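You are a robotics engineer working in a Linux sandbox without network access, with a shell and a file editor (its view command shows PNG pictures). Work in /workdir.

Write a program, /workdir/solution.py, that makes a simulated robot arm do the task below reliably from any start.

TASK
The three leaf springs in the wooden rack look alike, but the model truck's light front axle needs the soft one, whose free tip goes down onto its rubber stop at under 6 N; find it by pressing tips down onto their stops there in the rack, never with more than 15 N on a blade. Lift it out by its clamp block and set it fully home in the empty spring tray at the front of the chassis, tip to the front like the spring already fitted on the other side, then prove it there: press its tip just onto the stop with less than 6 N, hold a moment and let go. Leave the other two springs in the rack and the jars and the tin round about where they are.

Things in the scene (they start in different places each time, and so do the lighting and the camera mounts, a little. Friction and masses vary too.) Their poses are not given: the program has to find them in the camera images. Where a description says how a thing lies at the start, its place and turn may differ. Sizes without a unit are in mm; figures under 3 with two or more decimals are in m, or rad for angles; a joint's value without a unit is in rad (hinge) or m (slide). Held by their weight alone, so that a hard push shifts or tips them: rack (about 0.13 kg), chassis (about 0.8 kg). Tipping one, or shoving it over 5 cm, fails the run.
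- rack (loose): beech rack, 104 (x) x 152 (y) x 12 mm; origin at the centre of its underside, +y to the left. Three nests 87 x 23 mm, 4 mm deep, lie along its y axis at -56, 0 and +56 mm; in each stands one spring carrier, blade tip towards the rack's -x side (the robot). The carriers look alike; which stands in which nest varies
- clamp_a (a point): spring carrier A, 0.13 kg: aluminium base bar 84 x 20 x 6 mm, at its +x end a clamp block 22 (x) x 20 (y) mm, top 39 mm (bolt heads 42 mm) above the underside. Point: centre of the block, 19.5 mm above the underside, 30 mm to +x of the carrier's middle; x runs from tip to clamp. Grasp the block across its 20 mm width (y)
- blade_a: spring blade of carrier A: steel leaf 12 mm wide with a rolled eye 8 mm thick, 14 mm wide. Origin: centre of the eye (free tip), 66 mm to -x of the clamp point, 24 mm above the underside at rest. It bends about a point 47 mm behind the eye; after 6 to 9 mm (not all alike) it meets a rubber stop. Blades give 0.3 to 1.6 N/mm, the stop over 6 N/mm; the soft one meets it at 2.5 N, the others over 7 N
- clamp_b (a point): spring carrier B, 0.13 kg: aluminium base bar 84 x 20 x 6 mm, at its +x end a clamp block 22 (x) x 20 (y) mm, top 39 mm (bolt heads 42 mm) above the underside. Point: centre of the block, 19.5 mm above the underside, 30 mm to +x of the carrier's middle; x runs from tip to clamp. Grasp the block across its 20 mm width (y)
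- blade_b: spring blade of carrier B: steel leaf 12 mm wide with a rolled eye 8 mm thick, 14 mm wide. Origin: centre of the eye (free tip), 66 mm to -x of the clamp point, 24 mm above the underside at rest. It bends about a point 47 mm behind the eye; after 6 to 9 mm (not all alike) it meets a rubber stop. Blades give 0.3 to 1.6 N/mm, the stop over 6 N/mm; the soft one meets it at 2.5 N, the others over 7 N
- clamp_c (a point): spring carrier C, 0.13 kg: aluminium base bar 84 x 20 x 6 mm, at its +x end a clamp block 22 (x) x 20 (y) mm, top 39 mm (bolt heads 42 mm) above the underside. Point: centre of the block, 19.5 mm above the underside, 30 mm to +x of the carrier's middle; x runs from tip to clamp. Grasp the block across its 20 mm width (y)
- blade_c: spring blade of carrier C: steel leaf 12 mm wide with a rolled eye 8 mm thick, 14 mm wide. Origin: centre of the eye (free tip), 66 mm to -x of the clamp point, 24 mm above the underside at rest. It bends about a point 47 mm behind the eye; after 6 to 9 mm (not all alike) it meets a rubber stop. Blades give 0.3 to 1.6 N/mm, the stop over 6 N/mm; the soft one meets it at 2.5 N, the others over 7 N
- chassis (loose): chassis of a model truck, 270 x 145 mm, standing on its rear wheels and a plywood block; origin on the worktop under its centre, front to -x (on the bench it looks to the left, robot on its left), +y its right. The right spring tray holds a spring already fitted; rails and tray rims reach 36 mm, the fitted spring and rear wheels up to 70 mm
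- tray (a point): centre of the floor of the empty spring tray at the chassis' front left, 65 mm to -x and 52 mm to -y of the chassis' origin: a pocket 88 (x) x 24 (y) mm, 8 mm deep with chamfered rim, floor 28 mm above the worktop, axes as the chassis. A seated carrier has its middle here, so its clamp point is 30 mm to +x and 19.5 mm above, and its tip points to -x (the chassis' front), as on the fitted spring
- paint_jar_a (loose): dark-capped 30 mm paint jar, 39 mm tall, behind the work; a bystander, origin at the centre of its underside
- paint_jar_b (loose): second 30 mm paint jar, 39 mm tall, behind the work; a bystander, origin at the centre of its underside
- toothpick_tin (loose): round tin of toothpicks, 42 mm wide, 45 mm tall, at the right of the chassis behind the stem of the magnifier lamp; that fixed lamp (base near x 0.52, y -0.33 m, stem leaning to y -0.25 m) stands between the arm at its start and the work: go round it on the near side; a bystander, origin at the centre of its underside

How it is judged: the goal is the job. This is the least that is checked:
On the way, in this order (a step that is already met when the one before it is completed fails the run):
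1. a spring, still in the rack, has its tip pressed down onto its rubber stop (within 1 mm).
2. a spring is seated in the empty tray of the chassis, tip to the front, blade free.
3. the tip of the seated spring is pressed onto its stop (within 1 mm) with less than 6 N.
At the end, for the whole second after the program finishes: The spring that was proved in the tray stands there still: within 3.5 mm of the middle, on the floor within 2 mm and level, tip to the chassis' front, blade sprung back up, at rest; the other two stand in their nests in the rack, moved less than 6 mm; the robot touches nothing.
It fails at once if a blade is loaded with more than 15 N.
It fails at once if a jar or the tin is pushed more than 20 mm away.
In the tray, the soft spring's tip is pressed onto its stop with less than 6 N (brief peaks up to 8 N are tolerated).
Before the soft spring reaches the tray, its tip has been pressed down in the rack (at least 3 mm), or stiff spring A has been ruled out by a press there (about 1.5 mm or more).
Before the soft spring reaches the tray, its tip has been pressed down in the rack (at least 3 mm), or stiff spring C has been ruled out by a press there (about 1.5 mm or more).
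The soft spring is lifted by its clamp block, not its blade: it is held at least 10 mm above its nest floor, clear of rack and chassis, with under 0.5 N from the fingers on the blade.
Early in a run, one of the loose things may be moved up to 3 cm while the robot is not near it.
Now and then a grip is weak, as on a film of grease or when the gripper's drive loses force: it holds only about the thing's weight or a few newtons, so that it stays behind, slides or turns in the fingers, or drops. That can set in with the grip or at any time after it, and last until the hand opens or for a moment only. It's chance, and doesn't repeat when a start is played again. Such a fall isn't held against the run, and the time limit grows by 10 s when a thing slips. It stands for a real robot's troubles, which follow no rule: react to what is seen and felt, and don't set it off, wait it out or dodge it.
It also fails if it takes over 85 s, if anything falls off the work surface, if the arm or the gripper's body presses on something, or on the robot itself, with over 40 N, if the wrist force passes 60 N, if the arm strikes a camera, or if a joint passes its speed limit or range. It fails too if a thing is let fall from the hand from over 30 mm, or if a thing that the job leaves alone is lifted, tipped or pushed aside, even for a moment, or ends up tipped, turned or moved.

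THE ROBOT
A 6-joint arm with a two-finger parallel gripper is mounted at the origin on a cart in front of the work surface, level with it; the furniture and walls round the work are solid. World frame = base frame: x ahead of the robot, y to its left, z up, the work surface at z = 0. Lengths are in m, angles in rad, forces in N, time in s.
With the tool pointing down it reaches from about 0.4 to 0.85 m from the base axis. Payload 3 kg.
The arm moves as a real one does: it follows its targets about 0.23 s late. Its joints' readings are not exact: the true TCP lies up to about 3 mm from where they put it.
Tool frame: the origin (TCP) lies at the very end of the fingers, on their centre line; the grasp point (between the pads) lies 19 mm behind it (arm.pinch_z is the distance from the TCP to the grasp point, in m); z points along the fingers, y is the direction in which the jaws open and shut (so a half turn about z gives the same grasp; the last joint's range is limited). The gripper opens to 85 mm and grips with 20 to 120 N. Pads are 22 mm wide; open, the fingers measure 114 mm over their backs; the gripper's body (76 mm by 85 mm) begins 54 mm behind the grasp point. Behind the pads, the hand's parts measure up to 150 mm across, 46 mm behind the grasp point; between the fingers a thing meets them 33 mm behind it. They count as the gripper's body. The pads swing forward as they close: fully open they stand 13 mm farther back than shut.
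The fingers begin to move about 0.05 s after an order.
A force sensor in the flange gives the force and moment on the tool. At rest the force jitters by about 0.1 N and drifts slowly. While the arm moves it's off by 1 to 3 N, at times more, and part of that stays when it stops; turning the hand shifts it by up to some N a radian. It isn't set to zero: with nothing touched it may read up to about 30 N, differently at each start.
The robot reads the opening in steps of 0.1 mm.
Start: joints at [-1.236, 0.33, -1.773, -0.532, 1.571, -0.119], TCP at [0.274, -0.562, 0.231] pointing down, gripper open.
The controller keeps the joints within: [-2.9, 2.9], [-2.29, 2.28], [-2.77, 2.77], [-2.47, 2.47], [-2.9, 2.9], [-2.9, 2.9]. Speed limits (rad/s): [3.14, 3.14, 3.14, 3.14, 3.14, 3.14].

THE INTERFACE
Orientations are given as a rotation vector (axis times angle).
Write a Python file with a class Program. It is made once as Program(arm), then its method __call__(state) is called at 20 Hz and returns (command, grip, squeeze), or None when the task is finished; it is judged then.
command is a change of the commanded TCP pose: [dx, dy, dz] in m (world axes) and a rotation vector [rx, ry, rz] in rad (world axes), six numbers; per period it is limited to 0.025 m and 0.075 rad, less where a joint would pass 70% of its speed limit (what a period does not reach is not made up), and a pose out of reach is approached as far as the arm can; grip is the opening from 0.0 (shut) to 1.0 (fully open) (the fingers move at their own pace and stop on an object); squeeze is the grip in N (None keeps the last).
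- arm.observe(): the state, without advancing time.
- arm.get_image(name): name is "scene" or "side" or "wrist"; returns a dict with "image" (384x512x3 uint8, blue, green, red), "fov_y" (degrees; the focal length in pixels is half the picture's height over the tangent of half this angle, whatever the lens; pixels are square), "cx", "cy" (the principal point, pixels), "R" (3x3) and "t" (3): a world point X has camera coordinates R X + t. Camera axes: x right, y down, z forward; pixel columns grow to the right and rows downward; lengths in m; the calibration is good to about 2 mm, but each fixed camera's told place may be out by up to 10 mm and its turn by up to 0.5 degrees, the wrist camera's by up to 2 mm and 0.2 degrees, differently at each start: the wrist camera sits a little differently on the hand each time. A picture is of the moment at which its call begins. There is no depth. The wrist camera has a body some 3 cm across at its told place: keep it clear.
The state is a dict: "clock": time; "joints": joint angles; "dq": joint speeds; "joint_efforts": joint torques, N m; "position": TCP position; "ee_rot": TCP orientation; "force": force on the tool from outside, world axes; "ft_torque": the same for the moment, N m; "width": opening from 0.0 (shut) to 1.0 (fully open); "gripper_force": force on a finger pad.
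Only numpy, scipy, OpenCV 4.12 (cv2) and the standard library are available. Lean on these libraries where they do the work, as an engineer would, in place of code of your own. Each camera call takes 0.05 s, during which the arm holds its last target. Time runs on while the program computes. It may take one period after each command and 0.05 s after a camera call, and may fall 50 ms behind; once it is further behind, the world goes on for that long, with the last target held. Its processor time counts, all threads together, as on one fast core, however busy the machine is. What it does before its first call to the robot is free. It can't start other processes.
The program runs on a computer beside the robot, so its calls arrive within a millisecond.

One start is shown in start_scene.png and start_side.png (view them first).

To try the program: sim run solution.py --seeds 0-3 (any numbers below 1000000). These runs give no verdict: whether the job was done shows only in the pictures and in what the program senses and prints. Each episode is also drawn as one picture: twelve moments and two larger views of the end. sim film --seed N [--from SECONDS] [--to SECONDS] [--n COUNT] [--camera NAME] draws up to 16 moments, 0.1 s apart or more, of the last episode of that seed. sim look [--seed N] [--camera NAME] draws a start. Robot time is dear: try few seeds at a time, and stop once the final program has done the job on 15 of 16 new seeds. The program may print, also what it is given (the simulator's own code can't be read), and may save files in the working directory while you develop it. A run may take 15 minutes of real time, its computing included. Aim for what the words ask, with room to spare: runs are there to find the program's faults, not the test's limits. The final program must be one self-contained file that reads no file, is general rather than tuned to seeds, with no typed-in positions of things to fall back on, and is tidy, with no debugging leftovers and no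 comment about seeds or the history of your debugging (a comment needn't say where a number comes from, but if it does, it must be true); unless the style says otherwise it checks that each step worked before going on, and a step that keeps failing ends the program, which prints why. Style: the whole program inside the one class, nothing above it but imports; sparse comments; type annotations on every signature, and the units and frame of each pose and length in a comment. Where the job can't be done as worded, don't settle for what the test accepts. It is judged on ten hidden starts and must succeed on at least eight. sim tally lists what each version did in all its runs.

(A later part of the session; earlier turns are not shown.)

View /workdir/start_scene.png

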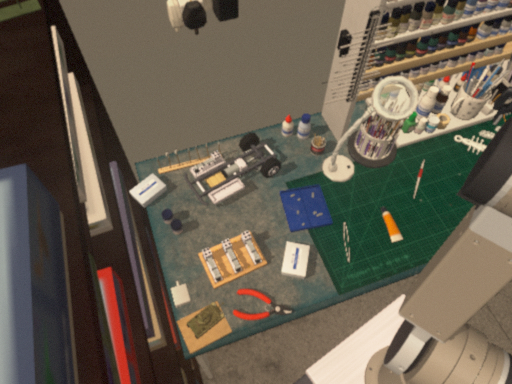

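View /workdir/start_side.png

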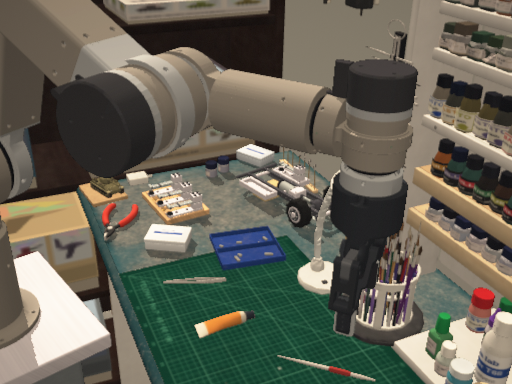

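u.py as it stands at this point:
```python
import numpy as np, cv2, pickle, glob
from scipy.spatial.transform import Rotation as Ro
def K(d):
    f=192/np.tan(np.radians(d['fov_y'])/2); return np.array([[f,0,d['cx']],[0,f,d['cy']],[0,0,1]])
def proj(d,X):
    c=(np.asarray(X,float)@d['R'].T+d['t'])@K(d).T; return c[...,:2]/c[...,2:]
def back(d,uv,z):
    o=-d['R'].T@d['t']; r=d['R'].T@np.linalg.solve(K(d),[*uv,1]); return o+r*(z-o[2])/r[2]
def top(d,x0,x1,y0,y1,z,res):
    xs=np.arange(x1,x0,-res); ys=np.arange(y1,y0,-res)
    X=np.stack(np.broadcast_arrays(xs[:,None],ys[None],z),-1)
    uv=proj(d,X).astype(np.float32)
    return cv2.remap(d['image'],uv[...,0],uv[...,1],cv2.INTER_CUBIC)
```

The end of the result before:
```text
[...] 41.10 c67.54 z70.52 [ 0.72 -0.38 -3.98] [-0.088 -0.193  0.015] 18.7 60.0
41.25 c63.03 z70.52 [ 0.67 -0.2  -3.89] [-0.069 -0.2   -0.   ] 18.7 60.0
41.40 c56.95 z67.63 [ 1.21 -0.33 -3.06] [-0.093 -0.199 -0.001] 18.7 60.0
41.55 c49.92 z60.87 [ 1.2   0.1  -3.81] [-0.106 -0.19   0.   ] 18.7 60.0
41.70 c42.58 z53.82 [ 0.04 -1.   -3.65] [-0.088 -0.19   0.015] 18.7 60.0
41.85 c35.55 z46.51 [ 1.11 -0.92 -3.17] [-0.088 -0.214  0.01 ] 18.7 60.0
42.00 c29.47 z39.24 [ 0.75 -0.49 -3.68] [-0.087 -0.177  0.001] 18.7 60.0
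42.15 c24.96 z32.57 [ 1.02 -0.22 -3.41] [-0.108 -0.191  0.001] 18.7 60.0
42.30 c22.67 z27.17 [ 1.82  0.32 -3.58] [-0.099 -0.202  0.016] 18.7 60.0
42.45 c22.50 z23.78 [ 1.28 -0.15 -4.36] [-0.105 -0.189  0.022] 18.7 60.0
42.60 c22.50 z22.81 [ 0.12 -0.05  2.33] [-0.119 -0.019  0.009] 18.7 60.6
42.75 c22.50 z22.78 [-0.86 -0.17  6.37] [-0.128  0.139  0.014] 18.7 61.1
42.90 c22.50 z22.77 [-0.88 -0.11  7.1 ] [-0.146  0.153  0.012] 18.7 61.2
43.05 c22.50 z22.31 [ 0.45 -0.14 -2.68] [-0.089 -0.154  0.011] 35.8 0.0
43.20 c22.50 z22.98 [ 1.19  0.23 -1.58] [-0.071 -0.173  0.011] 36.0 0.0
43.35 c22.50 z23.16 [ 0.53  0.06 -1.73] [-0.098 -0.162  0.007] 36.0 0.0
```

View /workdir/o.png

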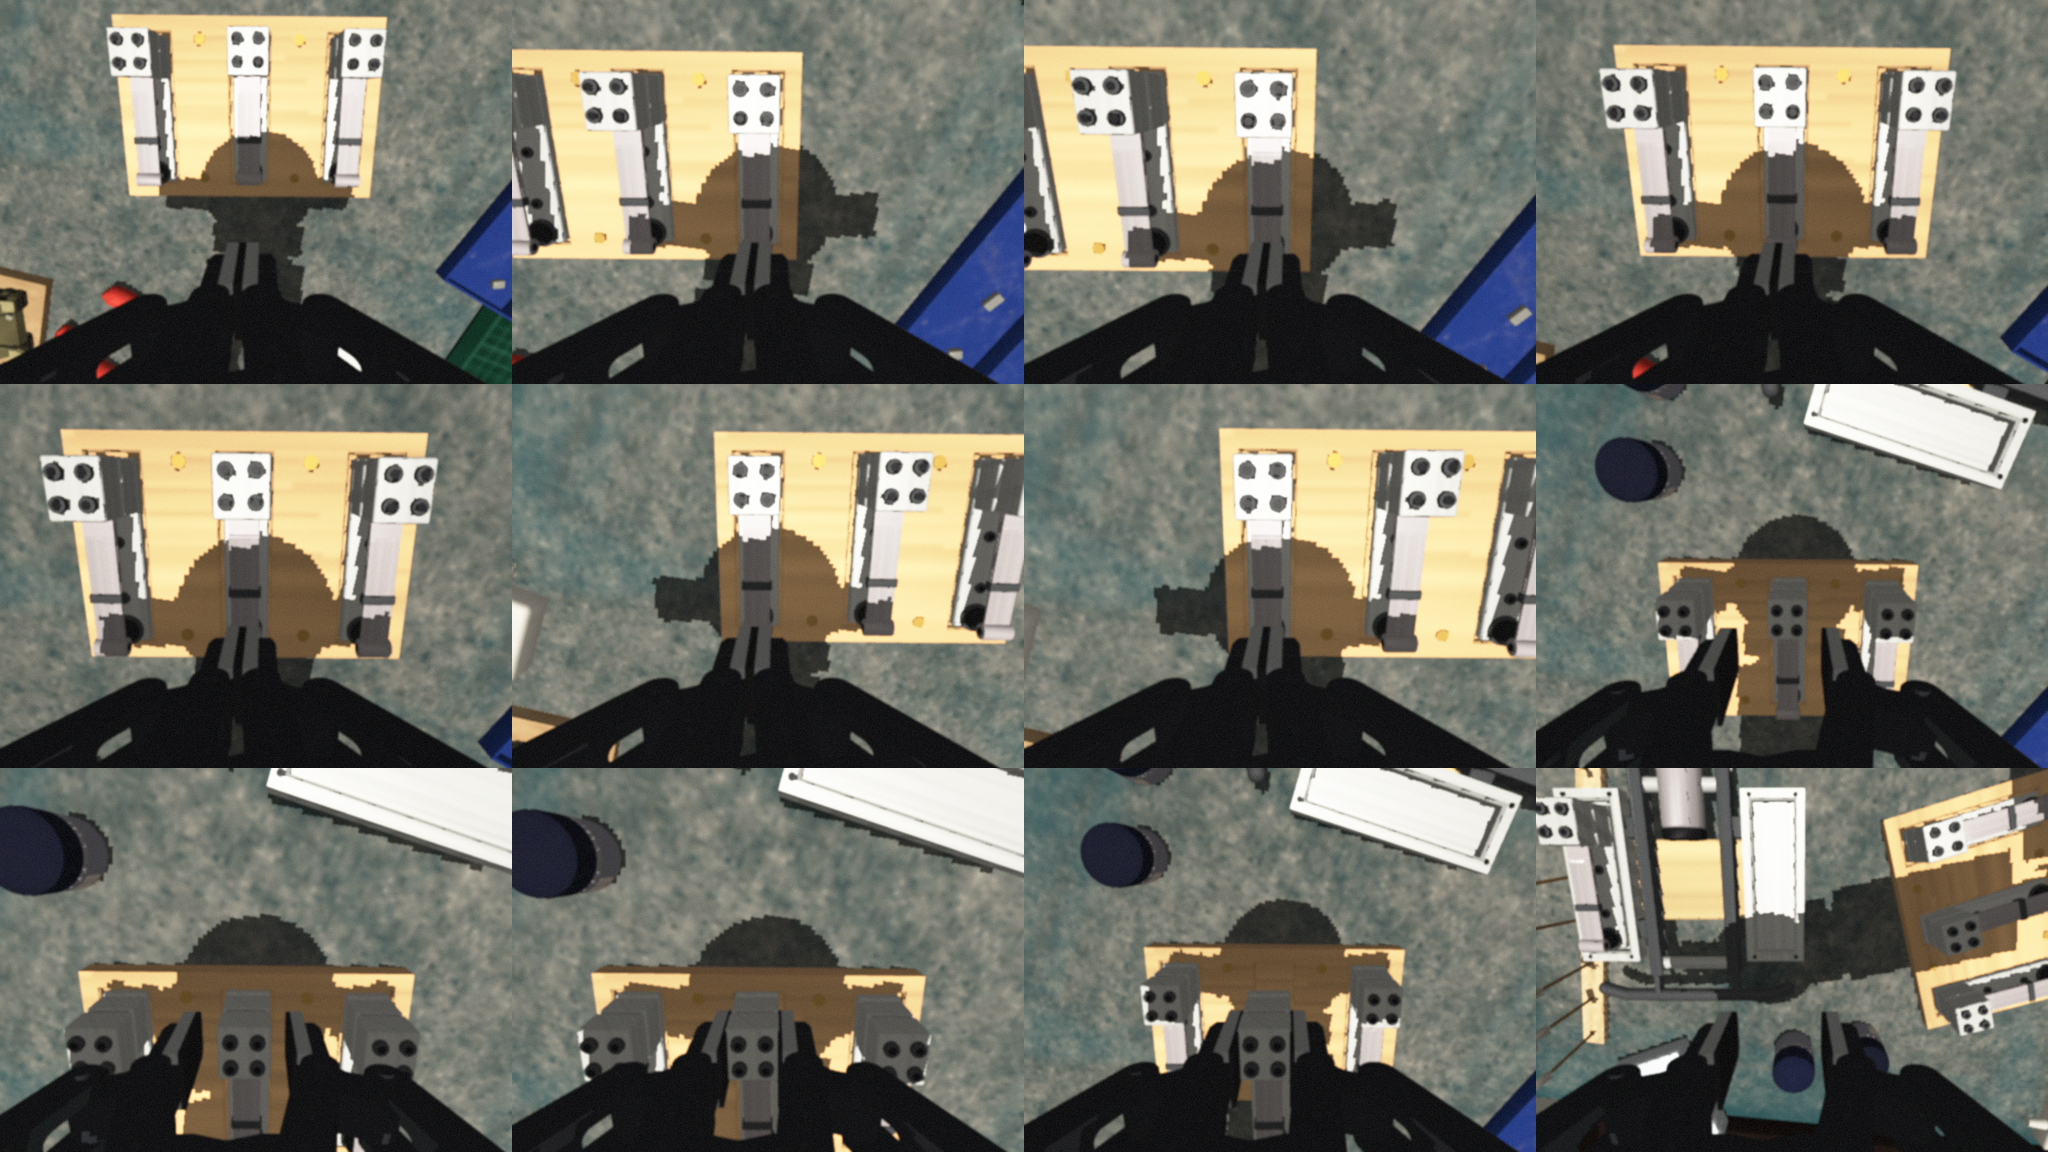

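```bash
cd /workdir; cat >> u.py <<'E'
def loc(d,c,yaw,z,hx,hy,res,grid=.01):
    xs=np.arange(hx,-hx,-res); ys=np.arange(hy,-hy,-res); ex=np.array([np.cos(yaw),np.sin(yaw),0]); ey=np.array([-ex[1],ex[0],0])
    X=np.array([c[0],c[1],z])+xs[:,None,None]*ex+ys[None,:,None]*ey
    uv=proj(d,X).astype(np.float32); im=cv2.remap(d['image'],uv[...,0],uv[...,1],cv2.INTER_CUBIC)
    return (255*(im/255.)**.7).astype(np.uint8)
E
python3 -c "
from u import *
L,I=pickle.load(open(sorted(glob.glob('d/e2_*'))[-1],'rb'))
y=np.radians(8.45); c=np.array([.5678,.123]); e=np.array([np.cos(y),np.sin(y)]); m=c-.03*e
T=[loc(I[3],m,y,.049,.06,.02,.000125),loc(I[3],m,y,.034,.06,.02,.000125),loc(I[0],m,y,.034,.06,.02,.000125),loc(I[7],m,y,.034,.06,.02,.000125),loc(I[11],(.664,.077),-1.72,.036,.06,.03,.000125)]
cv2.imwrite('o.png',np.hstack(T)); print([t.shape for t in T])
print([round(a['gripper_force'],3) for a in L if a['tag']=='p0'][75:175])
cv2.imwrite('o2.png',np.hstack([cv2.resize((255*(I[k]['image'][200:,170:320]/255.)**.5).astype(np.uint8),None,fx=5,fy=5,interpolation=cv2.INTER_CUBIC) for k in (0,10)]))
"
```

View /workdir/o.png

View /workdir/o2.png

```text
[(960, 320, 3), (960, 320, 3), (960, 320, 3), (960, 320, 3), (960, 480, 3)]
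[0.0, 0.0, 0.0, 0.0, 0.0, 0.0, 0.0, 0.0, 0.0, 0.0, 0.012, 0.028, 0.044, 0.06, 0.077, 0.093, 0.109, 0.125, 0.141, 0.157, 0.173, 0.189, 0.205, 0.221, 0.236, 0.252, 0.268, 0.286, 0.304, 0.32, 0.338, 0.356, 0.374, 0.392, 0.41, 0.426, 0.443, 0.461, 0.479, 0.496, 0.514, 0.533, 0.551, 0.569, 0.586, 0.604, 0.622, 0.64, 0.658, 0.676, 0.694, 0.712, 0.73, 0.749, 0.767, 0.785, 0.803, 0.822, 0.84, 0.859, 0.877, 0.896, 0.915, 0.932, 0.952, 0.969, 0.989, 0.951, 0.957, 0.97, 0.987, 1.002, 1.019, 1.035, 1.052, 1.069, 1.087, 1.105, 1.123, 1.141, 1.16, 1.179, 1.198, 1.218, 1.291, 1.741, 2.181, 2.632, 3.093, 3.512, 3.768, 4.051, 4.265, 4.412, 4.511, 4.577, 4.619, 4.646, 4.664, 4.675]
```

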